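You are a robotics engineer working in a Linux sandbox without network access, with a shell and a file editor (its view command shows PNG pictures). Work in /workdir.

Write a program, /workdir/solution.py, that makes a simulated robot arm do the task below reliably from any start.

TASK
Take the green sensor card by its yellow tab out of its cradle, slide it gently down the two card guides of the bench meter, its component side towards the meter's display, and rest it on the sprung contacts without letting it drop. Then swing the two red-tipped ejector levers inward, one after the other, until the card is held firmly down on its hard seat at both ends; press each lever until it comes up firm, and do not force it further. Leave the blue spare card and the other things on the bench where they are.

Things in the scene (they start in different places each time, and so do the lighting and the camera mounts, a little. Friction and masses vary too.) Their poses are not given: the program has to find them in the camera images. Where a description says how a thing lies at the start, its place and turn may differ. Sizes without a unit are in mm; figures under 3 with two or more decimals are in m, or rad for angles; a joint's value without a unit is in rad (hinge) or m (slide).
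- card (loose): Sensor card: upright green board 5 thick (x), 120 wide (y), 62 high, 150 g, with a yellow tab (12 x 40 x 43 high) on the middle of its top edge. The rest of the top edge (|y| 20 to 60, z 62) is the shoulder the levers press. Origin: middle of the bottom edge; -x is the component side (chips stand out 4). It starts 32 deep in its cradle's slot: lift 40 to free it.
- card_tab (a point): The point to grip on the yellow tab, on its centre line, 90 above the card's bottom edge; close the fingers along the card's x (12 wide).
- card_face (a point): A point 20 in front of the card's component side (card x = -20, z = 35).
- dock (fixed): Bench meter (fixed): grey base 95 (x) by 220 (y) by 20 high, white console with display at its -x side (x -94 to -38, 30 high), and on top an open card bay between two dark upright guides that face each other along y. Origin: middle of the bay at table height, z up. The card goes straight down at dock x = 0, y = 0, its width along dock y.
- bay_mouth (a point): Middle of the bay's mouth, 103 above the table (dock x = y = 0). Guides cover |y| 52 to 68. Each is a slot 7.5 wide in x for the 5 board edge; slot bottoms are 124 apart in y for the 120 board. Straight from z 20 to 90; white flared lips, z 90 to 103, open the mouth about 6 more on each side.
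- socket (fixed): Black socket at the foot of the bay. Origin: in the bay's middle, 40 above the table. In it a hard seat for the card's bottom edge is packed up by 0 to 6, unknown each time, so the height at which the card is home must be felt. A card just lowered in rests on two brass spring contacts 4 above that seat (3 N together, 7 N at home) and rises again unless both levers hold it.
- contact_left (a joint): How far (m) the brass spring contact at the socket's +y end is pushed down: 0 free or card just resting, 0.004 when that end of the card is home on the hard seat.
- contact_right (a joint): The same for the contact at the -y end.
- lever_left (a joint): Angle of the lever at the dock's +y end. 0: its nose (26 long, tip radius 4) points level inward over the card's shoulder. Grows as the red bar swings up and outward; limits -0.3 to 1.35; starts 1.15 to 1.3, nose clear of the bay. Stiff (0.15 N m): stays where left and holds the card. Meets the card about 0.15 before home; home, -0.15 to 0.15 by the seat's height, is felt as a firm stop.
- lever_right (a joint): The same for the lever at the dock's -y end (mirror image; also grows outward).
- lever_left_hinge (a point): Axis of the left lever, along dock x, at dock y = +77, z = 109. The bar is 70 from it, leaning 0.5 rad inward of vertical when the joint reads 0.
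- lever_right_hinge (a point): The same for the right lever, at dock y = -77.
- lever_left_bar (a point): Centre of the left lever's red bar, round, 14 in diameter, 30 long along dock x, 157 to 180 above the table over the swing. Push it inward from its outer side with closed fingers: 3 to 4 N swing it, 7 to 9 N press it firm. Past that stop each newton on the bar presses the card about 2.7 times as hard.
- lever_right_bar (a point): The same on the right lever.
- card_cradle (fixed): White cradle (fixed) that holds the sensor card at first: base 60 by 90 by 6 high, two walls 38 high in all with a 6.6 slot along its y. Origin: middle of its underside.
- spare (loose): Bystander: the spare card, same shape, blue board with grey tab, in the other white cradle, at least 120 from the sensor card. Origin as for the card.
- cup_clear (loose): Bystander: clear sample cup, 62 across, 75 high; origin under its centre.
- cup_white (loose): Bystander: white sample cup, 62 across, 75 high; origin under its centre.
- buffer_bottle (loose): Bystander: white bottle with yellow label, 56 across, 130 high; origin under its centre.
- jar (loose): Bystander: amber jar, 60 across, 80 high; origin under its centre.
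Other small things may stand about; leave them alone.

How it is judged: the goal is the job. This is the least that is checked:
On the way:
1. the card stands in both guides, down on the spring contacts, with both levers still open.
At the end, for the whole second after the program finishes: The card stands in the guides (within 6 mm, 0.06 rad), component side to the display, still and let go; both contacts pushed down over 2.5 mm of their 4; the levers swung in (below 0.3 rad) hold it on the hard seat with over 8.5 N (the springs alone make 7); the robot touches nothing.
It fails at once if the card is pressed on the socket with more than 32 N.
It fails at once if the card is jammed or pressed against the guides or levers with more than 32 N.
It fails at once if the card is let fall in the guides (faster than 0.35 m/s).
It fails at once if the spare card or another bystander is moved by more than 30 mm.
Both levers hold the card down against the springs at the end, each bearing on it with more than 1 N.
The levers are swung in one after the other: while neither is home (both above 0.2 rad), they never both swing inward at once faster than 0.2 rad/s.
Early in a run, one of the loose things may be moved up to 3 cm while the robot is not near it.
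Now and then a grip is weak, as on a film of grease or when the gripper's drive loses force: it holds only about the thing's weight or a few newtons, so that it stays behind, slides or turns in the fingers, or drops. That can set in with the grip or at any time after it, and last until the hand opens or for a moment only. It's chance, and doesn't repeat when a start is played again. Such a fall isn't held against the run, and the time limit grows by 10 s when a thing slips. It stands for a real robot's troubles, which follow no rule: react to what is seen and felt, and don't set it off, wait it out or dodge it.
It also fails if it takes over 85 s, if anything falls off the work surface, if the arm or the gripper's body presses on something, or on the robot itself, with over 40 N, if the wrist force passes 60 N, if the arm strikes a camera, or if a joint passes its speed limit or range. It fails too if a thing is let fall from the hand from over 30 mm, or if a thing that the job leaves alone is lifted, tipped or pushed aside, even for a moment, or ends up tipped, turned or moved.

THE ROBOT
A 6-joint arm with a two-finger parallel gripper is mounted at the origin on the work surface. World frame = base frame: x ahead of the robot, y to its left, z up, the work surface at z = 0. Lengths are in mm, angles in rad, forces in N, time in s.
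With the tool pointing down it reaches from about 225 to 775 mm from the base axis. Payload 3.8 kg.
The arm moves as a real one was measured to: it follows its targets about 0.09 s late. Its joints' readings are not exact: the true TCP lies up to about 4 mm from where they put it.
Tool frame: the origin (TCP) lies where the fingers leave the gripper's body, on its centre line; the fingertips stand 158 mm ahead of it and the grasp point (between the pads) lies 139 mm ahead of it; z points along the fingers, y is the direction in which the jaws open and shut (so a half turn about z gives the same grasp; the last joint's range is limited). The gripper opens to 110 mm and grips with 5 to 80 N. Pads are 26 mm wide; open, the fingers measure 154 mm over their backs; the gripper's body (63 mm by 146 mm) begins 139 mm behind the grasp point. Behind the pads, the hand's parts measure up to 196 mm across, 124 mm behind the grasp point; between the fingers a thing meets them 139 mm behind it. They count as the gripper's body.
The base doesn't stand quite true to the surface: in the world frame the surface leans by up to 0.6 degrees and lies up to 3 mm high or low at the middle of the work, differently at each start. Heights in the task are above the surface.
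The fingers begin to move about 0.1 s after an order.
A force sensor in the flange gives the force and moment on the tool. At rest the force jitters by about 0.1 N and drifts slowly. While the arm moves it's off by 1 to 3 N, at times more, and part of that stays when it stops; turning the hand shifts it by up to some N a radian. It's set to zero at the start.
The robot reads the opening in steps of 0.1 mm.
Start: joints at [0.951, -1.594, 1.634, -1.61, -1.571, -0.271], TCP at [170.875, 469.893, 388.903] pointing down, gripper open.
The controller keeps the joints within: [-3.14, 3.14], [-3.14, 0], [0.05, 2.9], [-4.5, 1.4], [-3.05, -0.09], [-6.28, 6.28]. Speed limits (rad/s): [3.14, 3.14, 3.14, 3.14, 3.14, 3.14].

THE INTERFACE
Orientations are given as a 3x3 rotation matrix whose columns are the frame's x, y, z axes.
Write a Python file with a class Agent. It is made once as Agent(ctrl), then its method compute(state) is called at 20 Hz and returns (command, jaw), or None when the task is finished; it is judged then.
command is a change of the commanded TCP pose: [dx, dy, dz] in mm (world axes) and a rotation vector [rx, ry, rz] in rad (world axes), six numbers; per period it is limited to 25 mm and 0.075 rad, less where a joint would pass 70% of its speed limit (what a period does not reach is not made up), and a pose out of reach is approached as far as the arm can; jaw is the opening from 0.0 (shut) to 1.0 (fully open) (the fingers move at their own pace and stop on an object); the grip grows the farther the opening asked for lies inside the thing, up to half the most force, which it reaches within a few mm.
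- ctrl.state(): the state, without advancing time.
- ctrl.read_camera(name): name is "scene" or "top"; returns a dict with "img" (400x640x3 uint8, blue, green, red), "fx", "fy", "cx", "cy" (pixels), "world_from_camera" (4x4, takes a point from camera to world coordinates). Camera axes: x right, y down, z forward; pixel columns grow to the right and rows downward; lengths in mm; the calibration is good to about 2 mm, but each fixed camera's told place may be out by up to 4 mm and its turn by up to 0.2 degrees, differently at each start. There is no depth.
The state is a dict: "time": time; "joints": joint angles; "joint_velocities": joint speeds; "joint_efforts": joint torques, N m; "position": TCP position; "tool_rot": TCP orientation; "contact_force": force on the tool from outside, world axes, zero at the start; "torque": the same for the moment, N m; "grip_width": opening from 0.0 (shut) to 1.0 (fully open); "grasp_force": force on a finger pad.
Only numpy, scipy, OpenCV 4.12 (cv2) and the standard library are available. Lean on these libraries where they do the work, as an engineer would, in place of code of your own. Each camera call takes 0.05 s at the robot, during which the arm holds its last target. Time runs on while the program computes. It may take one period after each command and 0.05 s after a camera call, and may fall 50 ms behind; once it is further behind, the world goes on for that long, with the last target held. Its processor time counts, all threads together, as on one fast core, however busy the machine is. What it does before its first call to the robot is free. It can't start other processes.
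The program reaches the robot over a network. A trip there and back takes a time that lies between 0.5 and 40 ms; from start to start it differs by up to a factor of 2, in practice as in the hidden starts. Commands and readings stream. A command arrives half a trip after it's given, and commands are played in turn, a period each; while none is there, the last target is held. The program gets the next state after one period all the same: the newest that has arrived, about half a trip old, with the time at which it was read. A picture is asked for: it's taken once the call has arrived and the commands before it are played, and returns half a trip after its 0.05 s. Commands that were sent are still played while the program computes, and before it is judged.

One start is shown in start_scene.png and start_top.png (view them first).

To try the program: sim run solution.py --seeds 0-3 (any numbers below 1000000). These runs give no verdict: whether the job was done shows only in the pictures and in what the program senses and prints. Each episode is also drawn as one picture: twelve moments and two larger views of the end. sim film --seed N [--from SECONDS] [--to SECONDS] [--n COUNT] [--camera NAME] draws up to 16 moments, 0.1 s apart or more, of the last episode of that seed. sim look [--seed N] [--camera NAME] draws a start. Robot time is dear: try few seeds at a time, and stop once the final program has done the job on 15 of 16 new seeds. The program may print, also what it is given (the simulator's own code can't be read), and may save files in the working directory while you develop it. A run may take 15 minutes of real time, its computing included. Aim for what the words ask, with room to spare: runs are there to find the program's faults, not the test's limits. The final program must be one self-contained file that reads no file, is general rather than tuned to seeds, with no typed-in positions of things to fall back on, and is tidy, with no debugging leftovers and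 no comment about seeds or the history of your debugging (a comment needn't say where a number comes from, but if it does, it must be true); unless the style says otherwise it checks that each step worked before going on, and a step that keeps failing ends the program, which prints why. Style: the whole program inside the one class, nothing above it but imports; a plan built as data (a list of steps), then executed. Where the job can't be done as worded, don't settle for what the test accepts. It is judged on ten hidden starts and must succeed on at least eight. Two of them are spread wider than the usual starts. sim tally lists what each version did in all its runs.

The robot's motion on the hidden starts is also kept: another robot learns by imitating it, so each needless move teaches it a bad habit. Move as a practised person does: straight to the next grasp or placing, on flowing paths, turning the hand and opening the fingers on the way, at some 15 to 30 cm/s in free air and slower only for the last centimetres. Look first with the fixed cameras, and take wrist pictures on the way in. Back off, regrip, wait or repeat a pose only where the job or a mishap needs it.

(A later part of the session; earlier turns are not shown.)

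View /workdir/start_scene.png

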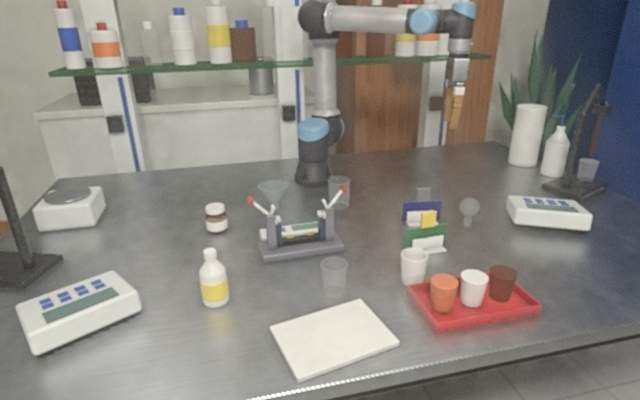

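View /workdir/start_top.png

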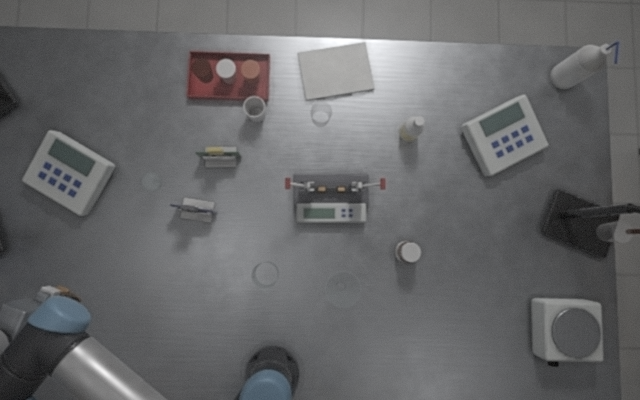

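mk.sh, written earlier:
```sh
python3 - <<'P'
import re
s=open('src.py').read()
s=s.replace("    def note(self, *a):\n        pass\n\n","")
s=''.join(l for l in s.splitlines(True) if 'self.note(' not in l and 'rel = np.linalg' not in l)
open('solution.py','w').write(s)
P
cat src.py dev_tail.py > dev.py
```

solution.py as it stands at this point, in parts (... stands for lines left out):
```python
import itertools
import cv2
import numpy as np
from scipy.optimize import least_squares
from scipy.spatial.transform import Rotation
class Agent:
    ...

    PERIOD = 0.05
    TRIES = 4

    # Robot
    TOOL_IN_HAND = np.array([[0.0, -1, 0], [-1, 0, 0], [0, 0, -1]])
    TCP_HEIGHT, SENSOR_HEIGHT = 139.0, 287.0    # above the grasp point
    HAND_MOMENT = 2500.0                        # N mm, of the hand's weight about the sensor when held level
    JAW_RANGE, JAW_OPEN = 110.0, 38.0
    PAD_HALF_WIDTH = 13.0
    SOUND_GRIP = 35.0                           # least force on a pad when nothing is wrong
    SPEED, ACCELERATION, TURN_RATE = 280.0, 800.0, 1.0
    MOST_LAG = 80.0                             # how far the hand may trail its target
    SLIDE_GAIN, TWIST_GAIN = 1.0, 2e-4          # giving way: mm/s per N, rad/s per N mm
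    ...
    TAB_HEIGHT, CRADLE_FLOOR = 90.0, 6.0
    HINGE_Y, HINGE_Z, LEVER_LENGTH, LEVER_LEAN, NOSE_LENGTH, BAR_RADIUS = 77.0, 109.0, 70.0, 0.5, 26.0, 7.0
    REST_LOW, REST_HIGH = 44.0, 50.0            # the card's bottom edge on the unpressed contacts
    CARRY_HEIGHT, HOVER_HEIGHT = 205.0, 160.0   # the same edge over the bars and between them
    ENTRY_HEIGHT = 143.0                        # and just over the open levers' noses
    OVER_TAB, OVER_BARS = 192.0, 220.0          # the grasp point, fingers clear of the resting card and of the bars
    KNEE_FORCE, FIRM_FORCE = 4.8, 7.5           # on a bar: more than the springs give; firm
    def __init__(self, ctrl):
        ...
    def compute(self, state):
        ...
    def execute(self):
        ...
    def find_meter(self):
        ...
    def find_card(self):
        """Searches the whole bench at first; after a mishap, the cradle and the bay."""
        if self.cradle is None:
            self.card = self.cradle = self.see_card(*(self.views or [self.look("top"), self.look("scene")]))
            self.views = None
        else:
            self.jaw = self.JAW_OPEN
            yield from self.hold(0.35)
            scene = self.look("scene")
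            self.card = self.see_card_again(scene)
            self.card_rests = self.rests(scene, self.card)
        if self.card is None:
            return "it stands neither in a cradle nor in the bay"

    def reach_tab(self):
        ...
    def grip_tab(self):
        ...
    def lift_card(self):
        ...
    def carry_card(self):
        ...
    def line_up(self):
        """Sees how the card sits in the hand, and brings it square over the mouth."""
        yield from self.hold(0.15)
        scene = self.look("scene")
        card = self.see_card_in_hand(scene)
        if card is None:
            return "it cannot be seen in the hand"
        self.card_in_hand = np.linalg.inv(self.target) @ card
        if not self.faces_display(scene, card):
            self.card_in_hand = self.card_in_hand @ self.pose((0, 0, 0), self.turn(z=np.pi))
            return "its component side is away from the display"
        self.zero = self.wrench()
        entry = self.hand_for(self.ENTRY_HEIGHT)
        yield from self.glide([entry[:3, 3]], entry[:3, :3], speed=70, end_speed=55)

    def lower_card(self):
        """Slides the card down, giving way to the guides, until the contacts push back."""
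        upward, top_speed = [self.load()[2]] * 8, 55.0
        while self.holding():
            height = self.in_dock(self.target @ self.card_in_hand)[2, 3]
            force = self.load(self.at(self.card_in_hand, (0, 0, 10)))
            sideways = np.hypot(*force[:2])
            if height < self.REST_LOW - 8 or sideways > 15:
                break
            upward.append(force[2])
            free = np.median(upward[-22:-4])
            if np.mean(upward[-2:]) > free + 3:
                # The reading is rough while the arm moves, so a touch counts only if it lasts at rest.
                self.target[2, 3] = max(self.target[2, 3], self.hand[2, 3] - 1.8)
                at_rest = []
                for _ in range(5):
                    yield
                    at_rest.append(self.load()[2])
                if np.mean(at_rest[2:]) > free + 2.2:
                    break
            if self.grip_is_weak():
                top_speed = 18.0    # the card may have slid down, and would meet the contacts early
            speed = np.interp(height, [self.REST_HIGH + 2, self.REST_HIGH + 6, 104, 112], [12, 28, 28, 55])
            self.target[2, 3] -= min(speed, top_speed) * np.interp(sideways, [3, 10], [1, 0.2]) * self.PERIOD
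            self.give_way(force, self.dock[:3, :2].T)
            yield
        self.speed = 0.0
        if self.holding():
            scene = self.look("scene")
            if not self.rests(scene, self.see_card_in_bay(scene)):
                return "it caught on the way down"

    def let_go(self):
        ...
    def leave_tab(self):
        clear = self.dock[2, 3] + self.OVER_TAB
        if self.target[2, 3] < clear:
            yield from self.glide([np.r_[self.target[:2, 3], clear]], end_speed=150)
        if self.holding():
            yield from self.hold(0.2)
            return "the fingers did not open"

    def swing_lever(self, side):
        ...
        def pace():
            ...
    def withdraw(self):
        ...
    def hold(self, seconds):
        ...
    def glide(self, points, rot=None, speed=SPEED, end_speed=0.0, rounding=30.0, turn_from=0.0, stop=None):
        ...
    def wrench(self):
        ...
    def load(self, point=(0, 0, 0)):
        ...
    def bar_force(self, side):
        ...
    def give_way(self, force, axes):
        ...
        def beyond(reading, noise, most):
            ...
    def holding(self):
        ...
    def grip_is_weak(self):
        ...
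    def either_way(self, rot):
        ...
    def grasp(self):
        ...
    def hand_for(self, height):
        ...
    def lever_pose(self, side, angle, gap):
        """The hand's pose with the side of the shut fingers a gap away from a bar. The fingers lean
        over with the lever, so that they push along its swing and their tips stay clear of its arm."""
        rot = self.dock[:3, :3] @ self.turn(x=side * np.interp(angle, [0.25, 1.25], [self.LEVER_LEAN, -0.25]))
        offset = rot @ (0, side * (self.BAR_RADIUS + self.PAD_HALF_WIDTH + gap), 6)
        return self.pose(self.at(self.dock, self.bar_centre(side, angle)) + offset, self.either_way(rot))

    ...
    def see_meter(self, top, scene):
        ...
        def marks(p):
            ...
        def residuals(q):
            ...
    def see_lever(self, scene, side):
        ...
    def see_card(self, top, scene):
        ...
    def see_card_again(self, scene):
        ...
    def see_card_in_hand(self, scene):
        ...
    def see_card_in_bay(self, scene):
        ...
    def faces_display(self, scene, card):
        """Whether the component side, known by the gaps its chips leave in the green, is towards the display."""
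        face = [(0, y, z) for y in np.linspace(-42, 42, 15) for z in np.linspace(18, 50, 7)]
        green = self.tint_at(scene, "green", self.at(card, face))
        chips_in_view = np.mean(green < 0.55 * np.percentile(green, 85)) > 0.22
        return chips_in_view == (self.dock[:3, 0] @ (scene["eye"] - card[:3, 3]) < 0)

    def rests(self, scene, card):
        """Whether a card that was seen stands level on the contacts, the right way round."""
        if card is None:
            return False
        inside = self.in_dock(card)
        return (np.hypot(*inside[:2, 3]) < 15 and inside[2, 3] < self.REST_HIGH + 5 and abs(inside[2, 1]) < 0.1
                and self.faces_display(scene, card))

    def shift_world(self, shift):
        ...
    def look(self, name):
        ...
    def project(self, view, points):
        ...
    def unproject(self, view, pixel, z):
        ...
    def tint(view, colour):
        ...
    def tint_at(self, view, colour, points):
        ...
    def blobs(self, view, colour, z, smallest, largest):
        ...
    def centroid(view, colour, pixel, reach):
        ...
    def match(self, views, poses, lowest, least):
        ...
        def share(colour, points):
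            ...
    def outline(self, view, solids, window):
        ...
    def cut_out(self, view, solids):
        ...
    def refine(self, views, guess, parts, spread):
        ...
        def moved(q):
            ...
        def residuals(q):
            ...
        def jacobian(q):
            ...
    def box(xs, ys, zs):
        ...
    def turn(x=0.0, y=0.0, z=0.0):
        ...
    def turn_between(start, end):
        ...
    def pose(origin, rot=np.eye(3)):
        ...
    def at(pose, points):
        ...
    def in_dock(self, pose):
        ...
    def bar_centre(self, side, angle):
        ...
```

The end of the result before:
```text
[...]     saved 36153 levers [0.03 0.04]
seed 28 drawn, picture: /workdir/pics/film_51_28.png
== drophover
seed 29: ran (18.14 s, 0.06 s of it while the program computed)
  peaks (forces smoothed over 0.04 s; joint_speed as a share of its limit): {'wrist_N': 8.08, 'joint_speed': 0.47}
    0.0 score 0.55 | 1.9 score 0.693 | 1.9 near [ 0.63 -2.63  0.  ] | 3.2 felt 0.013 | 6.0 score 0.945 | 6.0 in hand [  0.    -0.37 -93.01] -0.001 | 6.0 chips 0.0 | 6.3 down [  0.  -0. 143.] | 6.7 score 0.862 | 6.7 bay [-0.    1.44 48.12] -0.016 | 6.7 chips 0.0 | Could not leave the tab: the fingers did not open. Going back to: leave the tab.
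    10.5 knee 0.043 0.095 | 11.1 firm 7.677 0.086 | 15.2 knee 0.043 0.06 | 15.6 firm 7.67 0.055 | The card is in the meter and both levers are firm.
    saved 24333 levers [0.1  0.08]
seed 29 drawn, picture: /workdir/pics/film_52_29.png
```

```bash
cd /workdir; python3 - <<'E'
s=open('src.py').read()
def rep(a,b):
    global s
    assert s.count(a)==1,a
    s=s.replace(a,b)
rep("HAND_MOMENT = 2500.0","HAND_MOMENT = 2620.0")
rep("""        if self.holding():
            yield from self.hold(0.2)
            return "the fingers did not open"
""","")
rep("""            yield
        scene = self.look("scene")
        self.card = self.see_card_in_bay(scene)
""","""            yield
        if self.state["grasp_force"] > 2:
            return "the fingers did not open"
        scene = self.look("scene")
        self.card = self.see_card_in_bay(scene)
""")
open('src.py','w').write(s)
E
sh mk.sh; python3 - <<'E'
import pickle,numpy as np,cv2
log=pickle.load(open('/workdir/data/r17454.pkl','rb'))[0]
t=np.array([l[1]['time'] for l in log]); p=np.array([l[3][:3,3] for l in log]); v=np.linalg.norm(np.diff(p,axis=0),axis=1)/np.maximum(np.diff(t),1e-3)
im=np.full((420,1700,3),255,np.uint8)
for y in (0,100,200,300): cv2.line(im,(0,380-y),(1700,380-y),(220,220,220)); cv2.putText(im,str(y),(0,378-y),0,.4,(0,0,0))
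cv2.polylines(im,[np.c_[t[1:]*72,380-v].astype(np.int32)],False,(200,0,0),1)
last=None;k=0
for l in log:
    if l[0]!=last: last=l[0]; x=int(l[1]['time']*72); cv2.line(im,(x,0),(x,420),(0,180,0)); cv2.putText(im,last,(x+2,15+15*(k%4)),0,.4,(0,0,0)); k+=1
cv2.imwrite('/workdir/data/z.png',im)
E
sed -n 1,330p solution.py; awk 'length>120' solution.py; grep -n "note\|seed" solution.py
```

View /workdir/data/z.png

```text
import itertools

import cv2
import numpy as np
from scipy.optimize import least_squares
from scipy.spatial.transform import Rotation


class Agent:
    """Puts the sensor card into the bench meter and locks it with the two ejector levers.

    The job is a list of steps. Each step is a generator that moves the hand's target once a
    period and returns None when it has worked, or else the reason why it has not.

    Units are mm, rad, N and s; poses are 4x4 matrices. The hand's frame lies at the grasp point,
    with x along the jaws and z up the fingers, like that of a card held squarely by its tab.
    """

    PERIOD = 0.05
    TRIES = 4

    # Robot
    TOOL_IN_HAND = np.array([[0.0, -1, 0], [-1, 0, 0], [0, 0, -1]])
    TCP_HEIGHT, SENSOR_HEIGHT = 139.0, 287.0    # above the grasp point
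    HAND_MOMENT = 2620.0                        # N mm, of the hand's weight about the sensor when held level
    JAW_RANGE, JAW_OPEN = 110.0, 38.0
    PAD_HALF_WIDTH = 13.0
    SOUND_GRIP = 35.0                           # least force on a pad when nothing is wrong
    SPEED, ACCELERATION, TURN_RATE = 280.0, 800.0, 1.0
    MOST_LAG = 80.0                             # how far the hand may trail its target
    SLIDE_GAIN, TWIST_GAIN = 1.0, 2e-4          # giving way: mm/s per N, rad/s per N mm

    # Card and meter; heights are above the bench
    TAB_HEIGHT, CRADLE_FLOOR = 90.0, 6.0
    HINGE_Y, HINGE_Z, LEVER_LENGTH, LEVER_LEAN, NOSE_LENGTH, BAR_RADIUS = 77.0, 109.0, 70.0, 0.5, 26.0, 7.0
    REST_LOW, REST_HIGH = 44.0, 50.0            # the card's bottom edge on the unpressed contacts
    CARRY_HEIGHT, HOVER_HEIGHT = 205.0, 160.0   # the same edge over the bars and between them
    ENTRY_HEIGHT = 143.0                        # and just over the open levers' noses
    OVER_TAB, OVER_BARS = 192.0, 220.0          # the grasp point, fingers clear of the resting card and of the bars
    KNEE_FORCE, FIRM_FORCE = 4.8, 7.5           # on a bar: more than the springs give; firm

    def __init__(self, ctrl):
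        self.ctrl = ctrl
        self.plan = [
            # name, action, arguments, step to go back to if it fails, skipped once the card rests in the bay
            ("find the meter", self.find_meter, (), "find the meter", False),
            ("find the card", self.find_card, (), "find the card", False),
            ("reach the tab", self.reach_tab, (), "find the card", True),
            ("grip the tab", self.grip_tab, (), "find the card", True),
            ("lift the card", self.lift_card, (), "reach the tab", True),
            ("carry the card", self.carry_card, (), "find the card", True),
            ("line the card up", self.line_up, (), "carry the card", True),
            ("lower the card", self.lower_card, (), "carry the card", True),
            ("let the card go", self.let_go, (), "find the card", True),
            ("leave the tab", self.leave_tab, (), "leave the tab", False),
            ("swing the left lever", self.swing_lever, (1,), "swing the left lever", False),
            ("swing the right lever", self.swing_lever, (-1,), "swing the right lever", False),
            ("finish", self.withdraw, (), "swing the left lever", False),
        ]
        self.run = self.execute()

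        # What the cameras see of the card, as lists of convex solids in its frame
        self.tab = [self.box((-6, 6), (-20, 20), (62, 105))]
        self.brass = [self.box((-3, 3), (y - 12, y + 12), (0, 6)) for y in (-28, 28)]
        self.board = [self.box((-2.5, 2.5), (-60, 60), (0, 62))]
        self.board_in_bay = [self.box((-2.5, 2.5), (-51, 51), (0, 62))]
        self.board_in_cradle = [self.box((-2.5, 2.5), y, z) for y, z in
                                (((-60, 60), (32, 62)), ((-60, -45), (0, 32)), ((45, 60), (0, 32)))]

        self.camera_shift = {"scene": np.zeros(3), "top": np.zeros(3)}
        self.views = None
        self.dock = self.cradle = self.card = self.card_in_hand = None
        self.card_rests = False
        self.lever = {}
        self.state = self.hand = self.target = None
        self.jaw, self.speed = self.JAW_RANGE, 0.0
        self.zero = np.zeros(6)

    def compute(self, state):
        self.state = state
        rot = state["tool_rot"] @ self.TOOL_IN_HAND
        self.hand = self.pose(state["position"] - self.TCP_HEIGHT * rot[:, 2], rot)
        if self.target is None:
            self.target = self.hand.copy()
        if np.linalg.norm(self.hand[:3, 3] - self.target[:3, 3]) > self.MOST_LAG:
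            print("Giving up: the arm does not follow its target.")
            return None
        before = self.target.copy()
        try:
            next(self.run)
        except StopIteration:
            return None
        tcp = (0, 0, self.TCP_HEIGHT)
        shift = self.at(self.target, tcp) - self.at(before, tcp)
        return np.r_[shift, self.turn_between(before, self.target)], self.jaw / self.JAW_RANGE

    def execute(self):
        names = [step[0] for step in self.plan]
        failures = dict.fromkeys(names, 0)
        index = 0
        while index < len(self.plan):
            name, action, arguments, fallback, handles_card = self.plan[index]
            problem = None if handles_card and self.card_rests else (yield from action(*arguments))
            if problem is None:
                index += 1
                continue
            failures[name] += 1
            if failures[name] == self.TRIES:
                print(f"Giving up, could not {name}: {problem}.")
                return
            print(f"Could not {name}: {problem}. Going back to: {fallback}.")
            index = names.index(fallback)
        print("The card is in the meter and both levers are firm.")

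    # ------------------------------------------------------------------ steps

    def find_meter(self):
        self.views = [self.look("top"), self.look("scene")]
        self.dock = self.see_meter(*self.views)
        if self.dock is None:
            yield from self.hold(0.3)
            return "there is no pair of red bars with a display beside it"

    def find_card(self):
        """Searches the whole bench at first; after a mishap, the cradle and the bay."""
        if self.cradle is None:
            self.card = self.cradle = self.see_card(*(self.views or [self.look("top"), self.look("scene")]))
            self.views = None
        else:
            self.jaw = self.JAW_OPEN
            yield from self.hold(0.35)
            scene = self.look("scene")
            self.card = self.see_card_again(scene)
            self.card_rests = self.rests(scene, self.card)
        if self.card is None:
            return "it stands neither in a cradle nor in the bay"

    def reach_tab(self):
        """Goes to the tab, with a second look on the way in case the card has been moved."""
        self.jaw = self.JAW_OPEN
        grasp = self.grasp()
        if np.linalg.norm(self.target[:2, 3] - grasp[:2, 3]) > 40:
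            above = grasp[:3, 3] + (0, 0, 55)
            over = np.r_[above[:2], max(above[2] + 20, self.dock[2, 3] + self.OVER_BARS)]
            yield from self.glide([over, above], grasp[:3, :3], end_speed=40, rounding=120)
            self.card = self.see_card_again(self.look("scene"))
            if self.card is None:
                return "the card is no longer there"
            grasp = self.grasp()
        above = np.r_[grasp[:2, 3], min(grasp[2, 3] + 45, self.target[2, 3])]
        self.zero = np.r_[self.state["contact_force"], 0, 0, 0]
        if (yield from self.glide([above, grasp[:3, 3]], grasp[:3, :3], speed=120, stop=lambda: self.load()[2] > 8)):
            yield from self.glide([grasp[:3, 3] + (0, 0, 55)])
            return "the fingers met something on the way down"

    def grip_tab(self):
        """Closes the fingers while the hand gives way to the tab, which also shows how far the
        cameras and the arm disagree across the card."""
        across, periods_shut = self.card[:3, 0], 0
        self.jaw = 25.0
        for _ in range(60):
            yield
            force = self.load()
            periods_shut += self.jaw == 0
            if periods_shut > 4 and abs(force @ across) < 2.5:
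                break
            if abs(force @ across) < 4:
                self.jaw = self.jaw - 2 if self.jaw > 13 else 0.0
            self.give_way(force, [across])
        if not self.holding():
            return "the fingers did not close on it"
        self.shift_world(across * ((self.target - self.grasp())[:3, 3] @ across))
        self.card_in_hand = np.linalg.inv(self.grasp()) @ self.card

    def lift_card(self):
        """The first part of the lift, in which the slot still holds the card if the grip gives way."""
        if (yield from self.glide([self.target[:3, 3] + (0, 0, 16)], end_speed=self.SPEED, stop=self.grip_is_weak)):
            self.jaw = self.JAW_OPEN
            yield from self.hold(0.2)
            return "the grip is weak"

    def carry_card(self):
        hover = self.hand_for(self.HOVER_HEIGHT)
        path = [hover[:3, 3]]
        if np.linalg.norm(self.target[:2, 3] - hover[:2, 3]) > 60:
            over = self.hand_for(self.CARRY_HEIGHT)[:3, 3]
            path = [np.r_[self.target[:2, 3], over[2]], over, *path]
        if (yield from self.glide(path, hover[:3, :3], rounding=70, turn_from=55, stop=lambda: not self.holding())):
            return "it has slipped out of the fingers"

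    def line_up(self):
        """Sees how the card sits in the hand, and brings it square over the mouth."""
        yield from self.hold(0.15)
        scene = self.look("scene")
        card = self.see_card_in_hand(scene)
        if card is None:
            return "it cannot be seen in the hand"
        self.card_in_hand = np.linalg.inv(self.target) @ card
        if not self.faces_display(scene, card):
            self.card_in_hand = self.card_in_hand @ self.pose((0, 0, 0), self.turn(z=np.pi))
            return "its component side is away from the display"
        self.zero = self.wrench()
        entry = self.hand_for(self.ENTRY_HEIGHT)
        yield from self.glide([entry[:3, 3]], entry[:3, :3], speed=70, end_speed=55)

    def lower_card(self):
        """Slides the card down, giving way to the guides, until the contacts push back."""
        upward, top_speed = [self.load()[2]] * 8, 55.0
        while self.holding():
            height = self.in_dock(self.target @ self.card_in_hand)[2, 3]
            force = self.load(self.at(self.card_in_hand, (0, 0, 10)))
            sideways = np.hypot(*force[:2])
            if height < self.REST_LOW - 8 or sideways > 15:
                break
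            upward.append(force[2])
            free = np.median(upward[-22:-4])
            if np.mean(upward[-2:]) > free + 3:
                # The reading is rough while the arm moves, so a touch counts only if it lasts at rest.
                self.target[2, 3] = max(self.target[2, 3], self.hand[2, 3] - 1.8)
                at_rest = []
                for _ in range(5):
                    yield
                    at_rest.append(self.load()[2])
                if np.mean(at_rest[2:]) > free + 2.2:
                    break
            if self.grip_is_weak():
                top_speed = 18.0    # the card may have slid down, and would meet the contacts early
            speed = np.interp(height, [self.REST_HIGH + 2, self.REST_HIGH + 6, 104, 112], [12, 28, 28, 55])
            self.target[2, 3] -= min(speed, top_speed) * np.interp(sideways, [3, 10], [1, 0.2]) * self.PERIOD
            self.give_way(force, self.dock[:3, :2].T)
            yield
        self.speed = 0.0
        if self.holding():
            scene = self.look("scene")
            if not self.rests(scene, self.see_card_in_bay(scene)):
                return "it caught on the way down"

    def let_go(self):
        """Eases the grip, so that the springs lift the card gently."""
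        for opening in (9, 10.5, 12, 14, 22, 28, 28):
            self.jaw = opening
            yield
        if self.state["grasp_force"] > 2:
            return "the fingers did not open"
        scene = self.look("scene")
        self.card = self.see_card_in_bay(scene)
        self.card_rests = self.rests(scene, self.card)
        if not self.card_rests:
            return "it does not rest on the contacts"

    def leave_tab(self):
        clear = self.dock[2, 3] + self.OVER_TAB
        if self.target[2, 3] < clear:
            yield from self.glide([np.r_[self.target[:2, 3], clear]], end_speed=150)

    def swing_lever(self, side):
        """Pushes a bar round its hinge: briskly at first, slowly near home, and from the moment
        the card meets its seat only as far as it takes to make the lever firm."""
        angle, gap = self.lever[side], 8.0
        home = (self.in_dock(self.card)[2, 3] - (self.REST_LOW + self.REST_HIGH) / 2) / self.NOSE_LENGTH
        slow = np.clip(home, -0.13, 0.15) + 0.2

        def pace():
            return np.interp(angle, [slow, slow + 0.36], [10, 85])

        start = self.lever_pose(side, angle, gap)
        outside = self.lever_pose(side, angle, 2 * gap)[:3, 3] + (0, 0, 6)
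        height = self.dock[2, 3] + self.OVER_BARS
        path = [np.r_[self.at(self.target, (0, 0, 20))[:2], height], np.r_[outside[:2], height], outside, start[:3, 3]]
        self.jaw = 0.0
        yield from self.glide(path, start[:3, :3], end_speed=min(pace(), 60), rounding=35, turn_from=25)

        self.zero = np.zeros(6)
        seated = firm = False
        while angle > -0.4 and not firm:
            force = self.bar_force(side)
            if seated:
                firm = force > self.FIRM_FORCE
                self.speed = 0.0 if firm else np.clip(1.5 * (self.FIRM_FORCE + 0.5 - force), 1.5, 6)
            elif force > (self.KNEE_FORCE if angle < 0.5 else 12):
                seated = True
                yield from self.hold(0.1)
            else:
                self.speed = min(self.speed + 15, pace())
            if gap > 0:
                gap -= self.speed * self.PERIOD
            else:
                angle -= self.speed * self.PERIOD / self.LEVER_LENGTH
            self.target = self.lever_pose(side, angle, gap)
            yield

        self.speed = 0.0
        yield from self.glide([self.lever_pose(side, angle, gap + 7)[:3, 3] + (0, 0, 2)], end_speed=50)
        if not firm or angle > 0.3:
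            yield from self.hold(0.2)
            self.lever[side] = self.see_lever(self.look("scene"), side)
            return "it stopped short of home" if firm else "it did not come up firm"

    def withdraw(self):
        up = self.at(self.target, (0, 0, 30))
        yield from self.glide([up, np.r_[up[:2], self.dock[2, 3] + self.OVER_BARS + 40]],
                              self.either_way(self.dock[:3, :3]), turn_from=20)
        yield from self.hold(0.1)
        scene = self.look("scene")
        self.lever = {side: self.see_lever(scene, side) for side in self.lever}
        if max(self.lever.values()) > 0.25:
            return "a lever is not home"

    # ------------------------------------------------------------------ motion and touch

    def hold(self, seconds):
        self.speed = 0.0
        for _ in range(round(seconds / self.PERIOD)):
            yield

    def glide(self, points, rot=None, speed=SPEED, end_speed=0.0, rounding=30.0, turn_from=0.0, stop=None):
        """Follows the points with rounded corners, turning to rot once turn_from mm are behind.
        Returns True if stop() cut the move short."""
        start = self.target.copy()
        corners = np.array([start[:3, 3], *points])
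        legs = np.diff(corners, axis=0)
        lengths = np.linalg.norm(legs, axis=1) + 1e-9
        room = lengths / 2
        room[[0, -1]] *= 1.9
        curve, t = [corners[:1]], np.linspace(0, 1, 40)[:, None]
        for i in range(1, len(legs)):
            back, ahead = (legs[j] / lengths[j] * min(rounding, room[j]) for j in (i - 1, i))
            curve.append(corners[i] - back * (1 - t) ** 2 + ahead * t ** 2)
        curve = np.vstack(curve + [corners[-1:]])
        along = np.r_[0, np.cumsum(np.linalg.norm(np.diff(curve, axis=0), axis=1) + 1e-6)]
```

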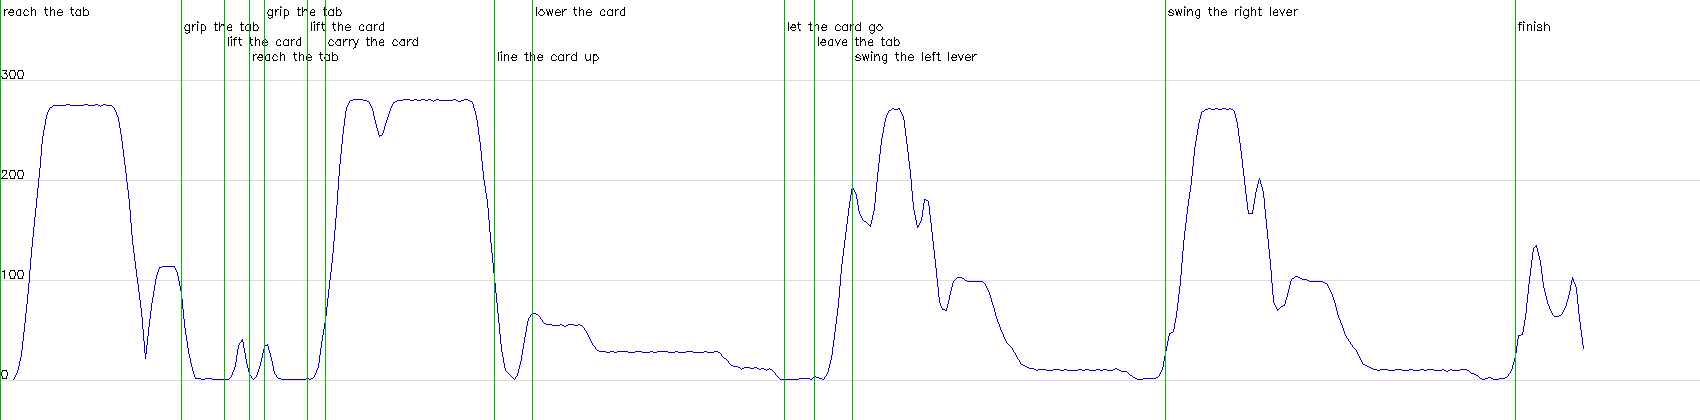

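```bash
cd /workdir; cat > kin.py <<'E'
import pickle,glob,numpy as np
from scipy.optimize import least_squares
np.set_printoptions(precision=2,suppress=True,linewidth=200)
def fk(q,g):
    d1,a2,a3,d4,d5,d6=g; T=np.diag([-1.,-1,1,1])
    for t,d,a,al in zip(q,(d1,0,0,d4,d5,d6),(0,-a2,-a3,0,0,0),(np.pi/2,0,0,np.pi/2,-np.pi/2,0)):
        c,s,ca,sa=np.cos(t),np.sin(t),np.cos(al),np.sin(al); T=T@np.array([[c,-s*ca,s*sa,a*c],[s,c*ca,-c*sa,a*s],[0,sa,ca,d],[0,0,0,1]])
    return T
S=[]
for f in sorted(glob.glob('data/r*.pkl')):
    log,_,D,C,_=pickle.load(open(f,'rb')); q=np.array([l[1]['joints'] for l in log]); S+=[l[1] for l in log[::60]]
    i=q[:,2].argmin(); print(D[:2,3].round(),'%.2f'%np.arctan2(D[1,0],D[0,0]),'min q3 %.2f'%q[i,2],log[i][0],'max q3 %.2f'%q[:,2].max())
r=least_squares(lambda g:np.concatenate([fk(s['joints'],g)[:3,3]-s['position'] for s in S]),[162,425,392,133,100,250]); print(r.x,np.abs(r.fun).max())
E
python3 kin.py
```

```text
[ 524. -164.] -0.20 min q3 1.12 carry the card max q3 1.75
[ 608. -180.] 0.23 min q3 1.00 swing the right lever max q3 1.72
[ 552. -168.] -0.24 min q3 1.11 carry the card max q3 1.68
[ 404. -263.] -0.24 min q3 1.27 carry the card max q3 2.00
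[547. -69.] -0.08 min q3 1.33 carry the card max q3 1.75
[ 438. -243.] -0.07 min q3 1.24 carry the card max q3 1.98
[ 480. -138.] 0.01 min q3 1.39 carry the card max q3 1.94
[625. -59.] -0.12 min q3 1.23 carry the card max q3 2.05
[ 467. -178.] -0.20 min q3 1.43 carry the card max q3 1.90
[ 555. -217.] -0.13 min q3 1.08 swing the right lever max q3 1.89
[576.   5.] -0.23 min q3 1.25 swing the left lever max q3 1.68
[ 642. -145.] -0.23 min q3 1.10 swing the right lever max q3 1.67
[ 577. -174.] 0.14 min q3 0.93 swing the right lever max q3 1.75
[588. -65.] -0.21 min q3 1.28 swing the left lever max q3 1.81
[553. -67.] 0.11 min q3 1.31 swing the right lever max q3 1.80
[ 634. -176.] 0.08 min q3 0.72 find the card max q3 1.82
[ 620. -115.] -0.07 min q3 1.10 swing the right lever max q3 1.82
[ 527. -154.] 0.00 min q3 1.13 carry the card max q3 1.81
[ 636. -123.] 0.14 min q3 0.79 swing the right lever max q3 1.68
[484. -81.] -0.06 min q3 1.30 carry the card max q3 1.90
[ 648. -183.] -0.18 min q3 0.92 swing the right lever max q3 1.64
[ 451. -209.] -0.11 min q3 1.35 swing the right lever max q3 1.96
[ 516. -113.] -0.12 min q3 1.11 carry the card max q3 1.80
[ 459. -225.] 0.18 min q3 1.11 swing the right lever max q3 2.06
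[570. -25.] -0.20 min q3 1.30 swing the left lever max q3 2.09
[455.  -5.] -0.16 min q3 1.38 carry the card max q3 1.99
[ 570. -289.] -0.06 min q3 0.78 swing the right lever max q3 1.90
[163.  425.  392.  134.  100.  183.5] 3.410605131648481e-13
```

```bash
cd /workdir; cat > reach.py <<'E'
import numpy as np,sys
from solution import Agent
a=Agent(None); a.target=np.eye(4)
def span(H):
    z=-H[:3,2]; w=H[:3,3]-z*(139+183.5); ph=np.arctan2(w[1],w[0])-np.arcsin(134/np.hypot(*w[:2]))
    n=np.array([-np.sin(ph),np.cos(ph),0]); z4=np.cross(n,z); z4/=np.linalg.norm(z4); r=np.array([np.cos(ph),np.sin(ph),0])
    z4*=np.sign(z4@r); e=w-100*z4-134*n-[0,0,163]; return np.linalg.norm(e)
for x,y,yaw in [(636,-123,.14),(570,-289,-.06),(650,-230,0),(650,-230,.25),(650,-230,-.25),(620,-290,.25),(690,-150,.3),(690,-230,.3),(680,-280,.35),(700,0,-.3)]:
    a.dock=a.pose((x,y,0),a.turn(z=yaw)); out=[]
    for side in (1,-1):
        s=a.lever_pose(side,1.3,16); o=s.copy(); o[2,3]=205; v=a.pose(o[:3,3]); 
        out+=[span(o),span(s),span(a.lever_pose(side,-.15,0)),span(v)]
    print(x,y,yaw,np.round(out),'carry',round(span(a.pose((x,y,295)))),'bar r',round(np.hypot(*a.at(a.dock,(0,-127,0))[:2])))
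E
python3 reach.py
```

```text
636 -123 0.14 [609. 582. 669. 618. 751. 728. 581. 706.] carry 701 bar r 699
570 -289 -0.06 [586. 557. 670. 601. 758. 734. 565. 708.] carry 694 bar r 699
650 -230 0 [640. 614. 707. 651. 788. 766. 617. 743.] carry 734 bar r 742
650 -230 0.25 [586. 558. 732. 618. 831. 809. 592. 772.] carry 734 bar r 767
650 -230 -0.25 [696. 671. 678. 686. 739. 715. 645. 711.] carry 734 bar r 712
620 -290 0.25 [562. 533. 736. 602. 841. 819. 579. 778.] carry 730 bar r 771
690 -150 0.3 [615. 589. 740. 641. 833. 811. 614. 779.] carry 747 bar r 776
690 -230 0.3 [609. 582. 769. 645. 869. 848. 623. 809.] carry 765 bar r 808
680 -280 0.35 [592. 564. 786. 637. 893. 873. 621. 828.] carry 771 bar r 826
700 0 -0.3 [785. 763. 639. 748. 663. 637. 701. 665.] carry 742 bar r 673
```

```bash
cd /workdir; python3 - <<'E'
s=open('src.py').read()
def rep(a,b):
    global s
    assert s.count(a)==1,a
    s=s.replace(a,b)
rep('''        over with the lever, so that they push along its swing and their tips stay clear of its arm."""
        rot = self.dock[:3, :3] @ self.turn(x=side * np.interp(angle, [0.25, 1.25], [self.LEVER_LEAN, -0.25]))
''','''        over with the lever, so that they push along its swing and their tips stay clear of its arm;
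        at the edge of the robot's reach they start upright."""
        distance = np.hypot(*self.at(self.dock, self.bar_centre(side, 1.25))[:2])
        first_lean = np.interp(distance, [690, 750], [-0.25, 0])
        rot = self.dock[:3, :3] @ self.turn(x=side * np.interp(angle, [0.25, 1.25], [self.LEVER_LEAN, first_lean]))
''')
rep('''    def rests(self, scene, card):
        """Whether a card that was seen stands level on the contacts, the right way round."""''','''    def rests(self, card):
        """Whether the card was seen, and stands level on the contacts."""''')
rep('''        return (np.hypot(*inside[:2, 3]) < 15 and inside[2, 3] < self.REST_HIGH + 5 and abs(inside[2, 1]) < 0.1
                and self.faces_display(scene, card))
''','''        return np.hypot(*inside[:2, 3]) < 15 and inside[2, 3] < self.REST_HIGH + 5 and abs(inside[2, 1]) < 0.1
''')
rep('''            self.card = self.see_card_again(scene)
            self.card_rests = self.rests(scene, self.card)
''','''            self.card = self.see_card_again(scene)
            self.card_rests = self.rests(self.card) and self.faces_display(scene, self.card)
''')
rep('''        if self.holding():
            scene = self.look("scene")
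            if not self.rests(scene, self.see_card_in_bay(scene)):
                return "it caught on the way down"
''','''        if self.holding() and not self.rests(self.see_card_in_bay(self.look("scene"))):
            return "it caught on the way down"
''')
rep('''        scene = self.look("scene")
        self.card = self.see_card_in_bay(scene)
        self.card_rests = self.rests(scene, self.card)
''','''        self.card = self.see_card_in_bay(self.look("scene"))
        self.card_rests = self.rests(self.card)
''')
open('src.py','w').write(s)
E
sh mk.sh; python3 reach.py; awk 'length>120' solution.py; grep -c "note\|seed" solution.py; sim run solution.py --seeds 100-115 | grep -v "printed"
```

```text
636 -123 0.14 [609. 582. 669. 618. 745. 722. 581. 707.] carry 701 bar r 699
570 -289 -0.06 [586. 557. 670. 601. 751. 728. 565. 708.] carry 694 bar r 699
650 -230 0 [640. 614. 707. 651. 751. 731. 617. 743.] carry 734 bar r 742
650 -230 0.25 [586. 558. 732. 618. 772. 753. 592. 772.] carry 734 bar r 767
650 -230 -0.25 [696. 671. 678. 686. 729. 706. 645. 711.] carry 734 bar r 712
620 -290 0.25 [562. 533. 736. 602. 777. 759. 579. 777.] carry 730 bar r 771
690 -150 0.3 [615. 589. 740. 641. 778. 760. 614. 778.] carry 747 bar r 776
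690 -230 0.3 [609. 582. 769. 645. 809. 791. 623. 809.] carry 765 bar r 808
680 -280 0.35 [592. 564. 786. 637. 828. 811. 621. 828.] carry 771 bar r 826
700 0 -0.3 [750. 730. 639. 747. 663. 637. 701. 665.] carry 742 bar r 673
0
seed 100: ran (22.55 s)
  peaks (forces smoothed over 0.04 s; joint_speed as a share of its limit): {'wrist_N': 7.75, 'joint_speed': 0.32}
    The card is in the meter and both levers are firm.
seed 101: ran (22.07 s)
  peaks (forces smoothed over 0.04 s; joint_speed as a share of its limit): {'wrist_N': 8.08, 'joint_speed': 0.36}
    The card is in the meter and both levers are firm.
seed 102: ran (22.32 s)
  peaks (forces smoothed over 0.04 s; joint_speed as a share of its limit): {'wrist_N': 7.76, 'joint_speed': 0.31}
    The card is in the meter and both levers are firm.
seed 103: ran (22.92 s)
  peaks (forces smoothed over 0.04 s; joint_speed as a share of its limit): {'wrist_N': 7.99, 'joint_speed': 0.34}
    The card is in the meter and both levers are firm.
seed 104: ran (24.57 s)
  peaks (forces smoothed over 0.04 s; joint_speed as a share of its limit): {'wrist_N': 8.53, 'joint_speed': 0.35}
    The card is in the meter and both levers are firm.
seed 105: ran (22.77 s)
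  peaks (forces smoothed over 0.04 s; joint_speed as a share of its limit): {'wrist_N': 7.92, 'joint_speed': 0.42}
    The card is in the meter and both levers are firm.
seed 106: ran (24.13 s)
  peaks (forces smoothed over 0.04 s; joint_speed as a share of its limit): {'wrist_N': 8.43, 'joint_speed': 0.3}
    The card is in the meter and both levers are firm.
seed 107: ran (21.51 s, 0.05 s of it while the program computed)
  peaks (forces smoothed over 0.04 s; joint_speed as a share of its limit): {'wrist_N': 7.7, 'joint_speed': 0.31}
    The card is in the meter and both levers are firm.
seed 108: ran (22.88 s)
  peaks (forces smoothed over 0.04 s; joint_speed as a share of its limit): {'wrist_N': 7.58, 'joint_speed': 0.31}
    The card is in the meter and both levers are firm.
seed 109: ran (23.4 s)
  peaks (forces smoothed over 0.04 s; joint_speed as a share of its limit): {'wrist_N': 8.92, 'joint_speed': 0.32}
    The card is in the meter and both levers are firm.
seed 110: ran (22.16 s)
  peaks (forces smoothed over 0.04 s; joint_speed as a share of its limit): {'wrist_N': 16.33, 'joint_speed': 0.3}
    The card is in the meter and both levers are firm.
seed 111: ran (22.65 s)
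  peaks (forces smoothed over 0.04 s; joint_speed as a share of its limit): {'wrist_N': 7.51, 'joint_speed': 0.32}
    The card is in the meter and both levers are firm.
seed 112: ran (24.38 s)
  peaks (forces smoothed over 0.04 s; joint_speed as a share of its limit): {'wrist_N': 8.44, 'joint_speed': 0.4}
    The card is in the meter and both levers are firm.
seed 113: ran (22.72 s)
  peaks (forces smoothed over 0.04 s; joint_speed as a share of its limit): {'wrist_N': 7.9, 'joint_speed': 0.39}
    The card is in the meter and both levers are firm.
seed 114: ran (23.5 s)
  peaks (forces smoothed over 0.04 s; joint_speed as a share of its limit): {'wrist_N': 7.8, 'joint_speed': 0.39}
    The card is in the meter and both levers are firm.
seed 115: ran (23.82 s, 0.07 s of it while the program computed)
  peaks (forces smoothed over 0.04 s; joint_speed as a share of its limit): {'wrist_N': 8.05, 'joint_speed': 0.4}
    The card is in the meter and both levers are firm.
seed 100 drawn, picture: /workdir/pics/film_68_100.png
seed 101 drawn, picture: /workdir/pics/film_68_101.png
seed 102 drawn, picture: /workdir/pics/film_68_102.png
seed 103 drawn, picture: /workdir/pics/film_68_103.png
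seed 104 drawn, picture: /workdir/pics/film_68_104.png
seed 105 drawn, picture: /workdir/pics/film_68_105.png
seed 106 drawn, picture: /workdir/pics/film_68_106.png
seed 107 drawn, picture: /workdir/pics/film_68_107.png
seed 108 drawn, picture: /workdir/pics/film_68_108.png
seed 109 drawn, picture: /workdir/pics/film_68_109.png
seed 110 drawn, picture: /workdir/pics/film_68_110.png
seed 111 drawn, picture: /workdir/pics/film_68_111.png
seed 112 drawn, picture: /workdir/pics/film_68_112.png
seed 113 drawn, picture: /workdir/pics/film_68_113.png
seed 114 drawn, picture: /workdir/pics/film_68_114.png
seed 115 drawn, picture: /workdir/pics/film_68_115.png
16 run
```

```bash
cd /workdir; python3 - <<'E'
import cv2,numpy as np
ims=[]
for k in range(100,116):
    im=cv2.imread('pics/film_68_%d.png'%k)[675+130:675+370,600+160:600+480]
    im=cv2.resize(im,None,fx=1.5,fy=1.5,interpolation=cv2.INTER_CUBIC); cv2.putText(im,str(k),(5,20),0,.7,(0,255,255),2); ims.append(im)
cv2.imwrite('data/z.png',np.vstack([np.hstack(ims[i:i+4]) for i in range(0,16,4)]))
E
sim tally; sim film --seed 110 --from 2.5 --to 11 --n 16
```

View /workdir/data/z.png

```text
versions 1-4: 28 runs
version 5, dev.py: 14 runs, on seeds 4-17; peak wrist force 22 N, highest fall 0 mm, largest shift of a thing to be left alone 0 mm
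version 6, fault_repress.py: 1 runs, on seeds 20; peak wrist force 8 N, highest fall 0 mm, largest shift of a thing to be left alone 0 mm
version 7, fault_slid.py: 1 runs, on seeds 21; peak wrist force 8 N, highest fall 0 mm, largest shift of a thing to be left alone 0 mm
version 8, fault_flip.py: 1 runs, on seeds 22; peak wrist force 5 N, highest fall 123 mm, largest shift of a thing to be left alone 1 mm
version 9, fault_offset.py: 1 runs, on seeds 23; peak wrist force 8 N, highest fall 0 mm, largest shift of a thing to be left alone 0 mm
version 10, fault_late.py: 1 runs, on seeds 24; peak wrist force 10 N, highest fall 0 mm, largest shift of a thing to be left alone 0 mm
version 11, fault_dropbay.py: 1 runs, on seeds 25; peak wrist force 10 N, highest fall 29 mm, largest shift of a thing to be left alone 0 mm
version 12, fault_flip.py: 1 runs, on seeds 26; peak wrist force 8 N, highest fall 0 mm, largest shift of a thing to be left alone 0 mm
version 13, fault_weak.py: 1 runs, on seeds 27; peak wrist force 8 N, highest fall 1 mm, largest shift of a thing to be left alone 0 mm
version 14, fault_miss.py: 1 runs, on seeds 28; peak wrist force 8 N, highest fall 0 mm, largest shift of a thing to be left alone 0 mm
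version 15, fault_drophover.py: 1 runs, on seeds 29; peak wrist force 8 N, highest fall 49 mm, largest shift of a thing to be left alone 0 mm
version 16, solution.py as it stands: 16 runs, on seeds 100-115; peak wrist force 16 N, highest fall 0 mm, largest shift of a thing to be left alone 0 mm
picture: /workdir/pics/part_0_110.png
```

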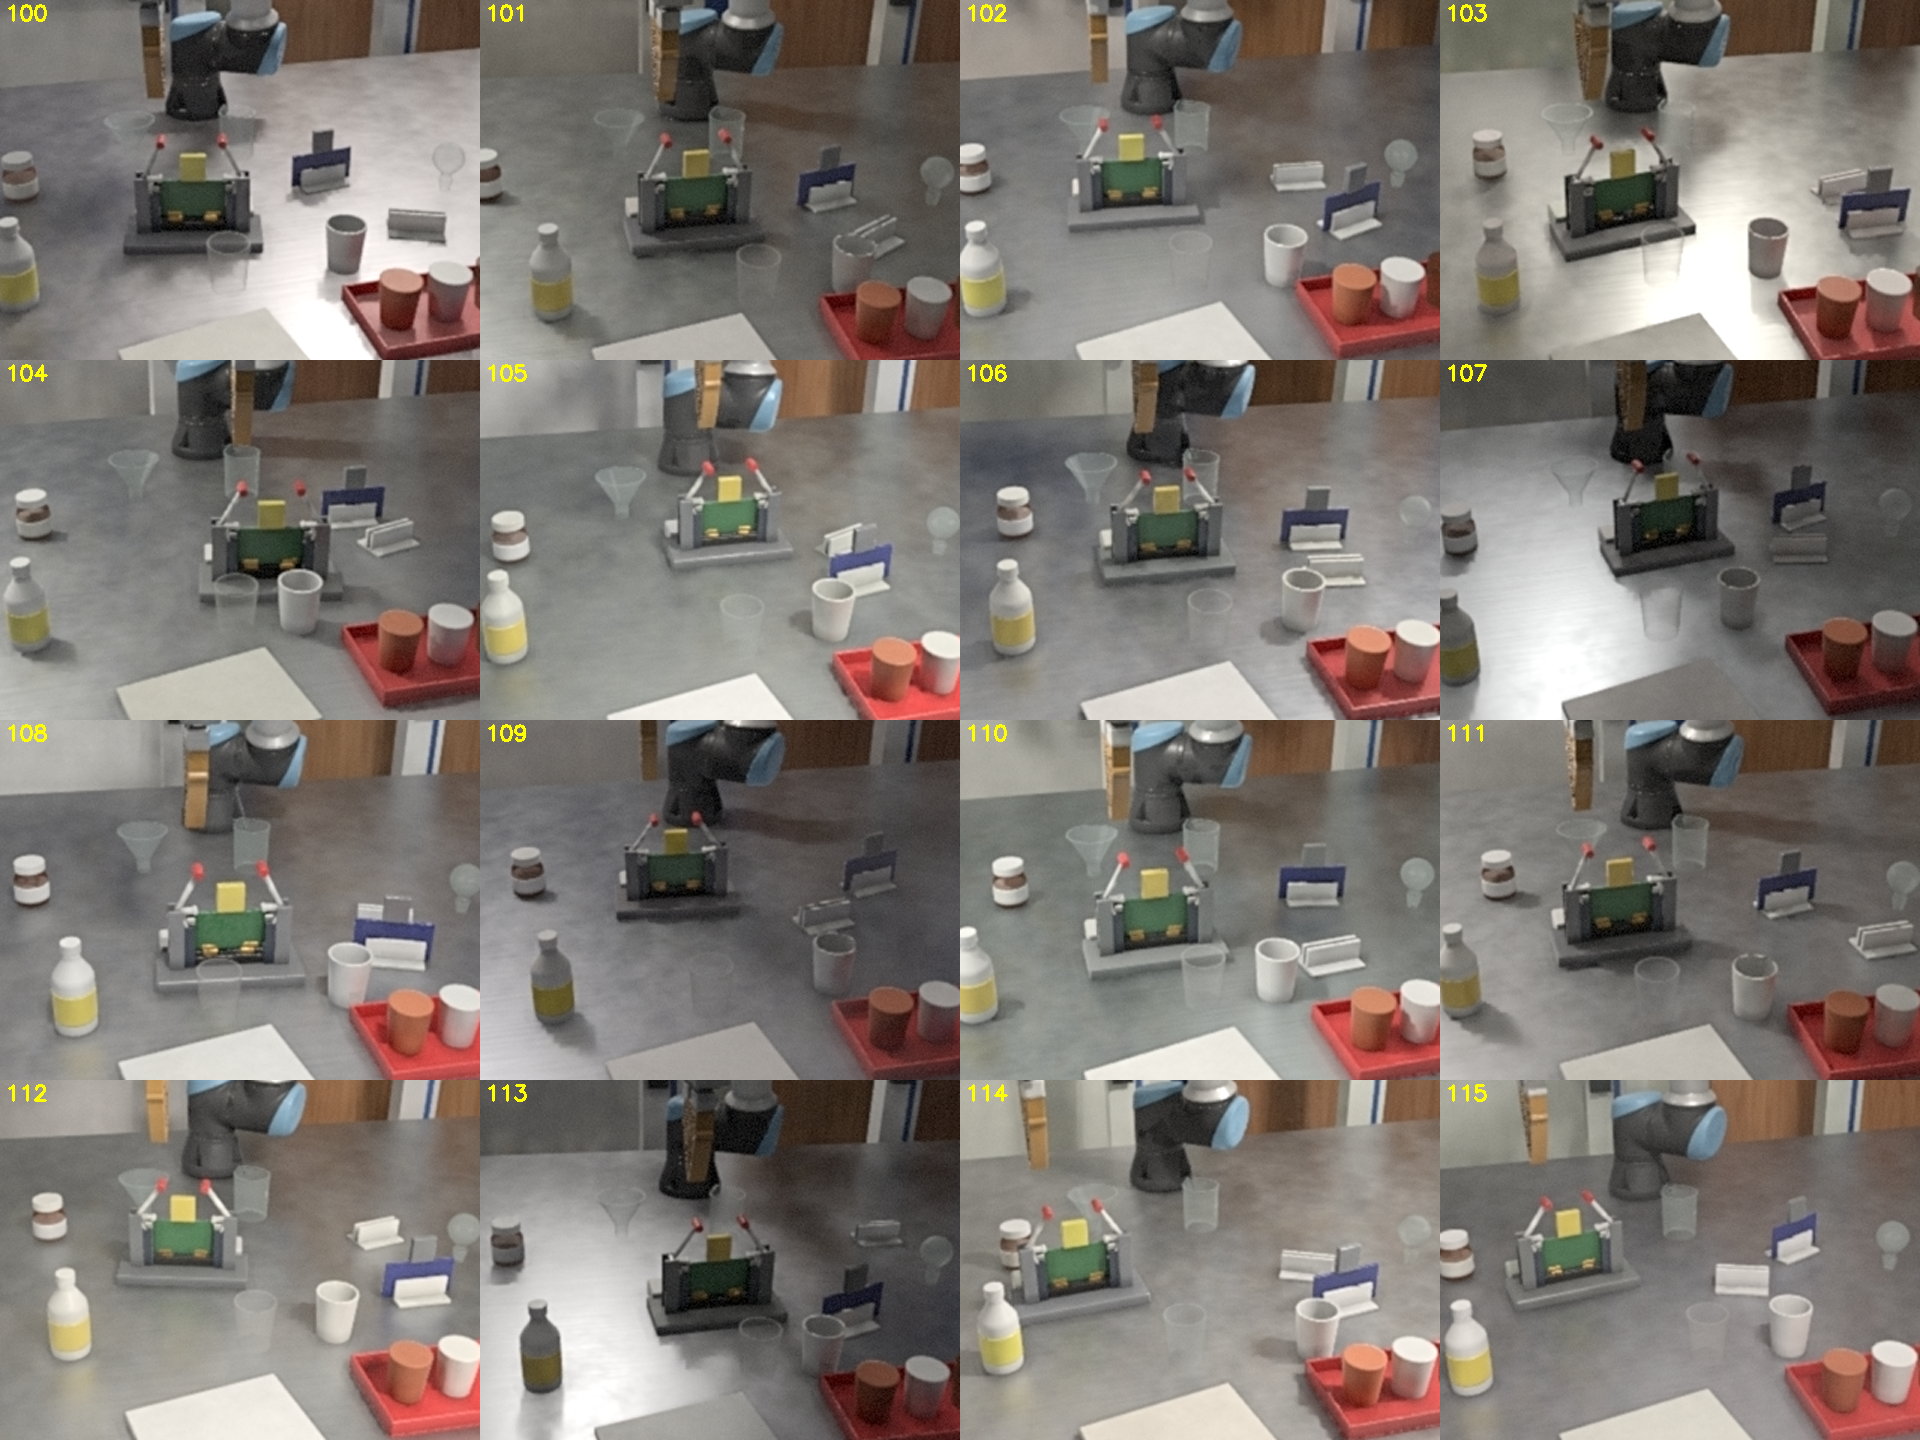

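```bash
cd /workdir; sim run dev.py --seeds 110 | tee /tmp/o.txt | grep -v printed; k=$(grep -o "saved [0-9]*" /tmp/o.txt | cut -d' ' -f2); python3 - <<E
import pickle,numpy as np
log=pickle.load(open('data/r%03d.pkl'%$k,'rb'))[0]; P={}
for l in log:
    f=np.linalg.norm(l[1]['contact_force'])
    if f>P.get(l[0],(0,))[0]: P[l[0]]=(round(float(f),1),round(l[1]['time'],2))
print(P)
E
```

View /workdir/pics/part_0_110.png

```text
seed 110: ran (22.16 s)
  peaks (forces smoothed over 0.04 s; joint_speed as a share of its limit): {'wrist_N': 16.33, 'joint_speed': 0.3}
    0.0 score 0.579 | 2.8 score 0.848 | 2.8 near [ 1.17 -1.39  0.  ] | 4.4 felt 4.867 | 6.7 score 0.848 | 6.7 in hand [ -0.     0.7  -90.31] 0.013 | 6.7 chips 0.0 | 10.7 down [ 0.11  0.   43.62] | 10.7 score 0.838 | 10.7 bay [-0.    0.08 43.41] 0.002 | 11.1 score 0.816 | 11.1 bay [ 0.    0.52 45.07] 0.007 | 15.0 knee -0.074 -0.007 | 15.4 firm 7.632 -0.01 | 19.0 knee -0.074 0.034 | 19.6 firm 7.722 0.023 | The card is in the meter and both levers are firm.
    saved 61943 levers [0.   0.02]
seed 110 drawn, picture: /workdir/pics/film_69_110.png
1 run
{'reach the tab': (4.5, 2.66), 'grip the tab': (18.5, 4.01), 'lift the card': (3.6, 4.51), 'carry the card': (6.0, 4.71), 'line the card up': (3.2, 6.51), 'lower the card': (4.3, 10.6), 'let the card go': (4.4, 10.95), 'leave the tab': (3.5, 11.54), 'swing the left lever': (10.0, 15.44), 'swing the right lever': (7.2, 17.34), 'finish': (5.1, 20.14)}
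```

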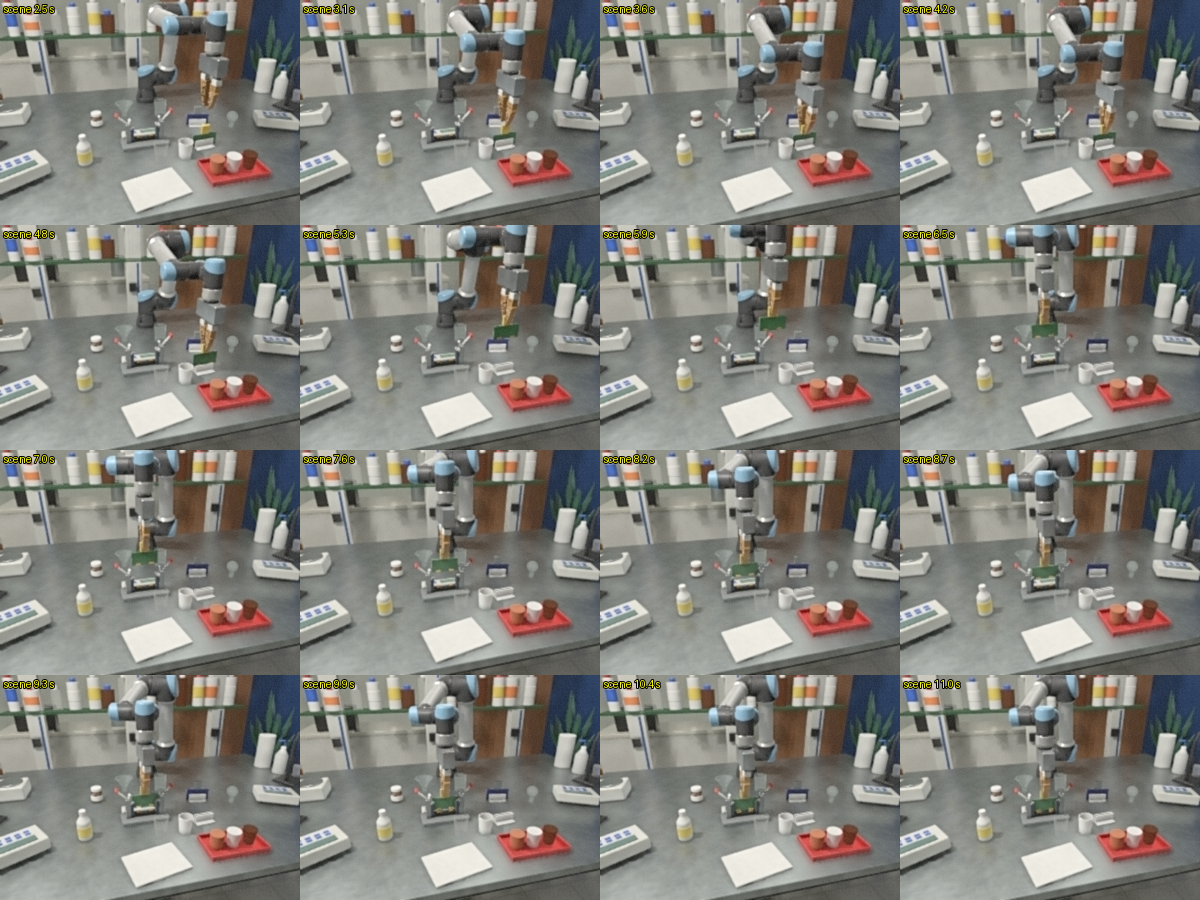

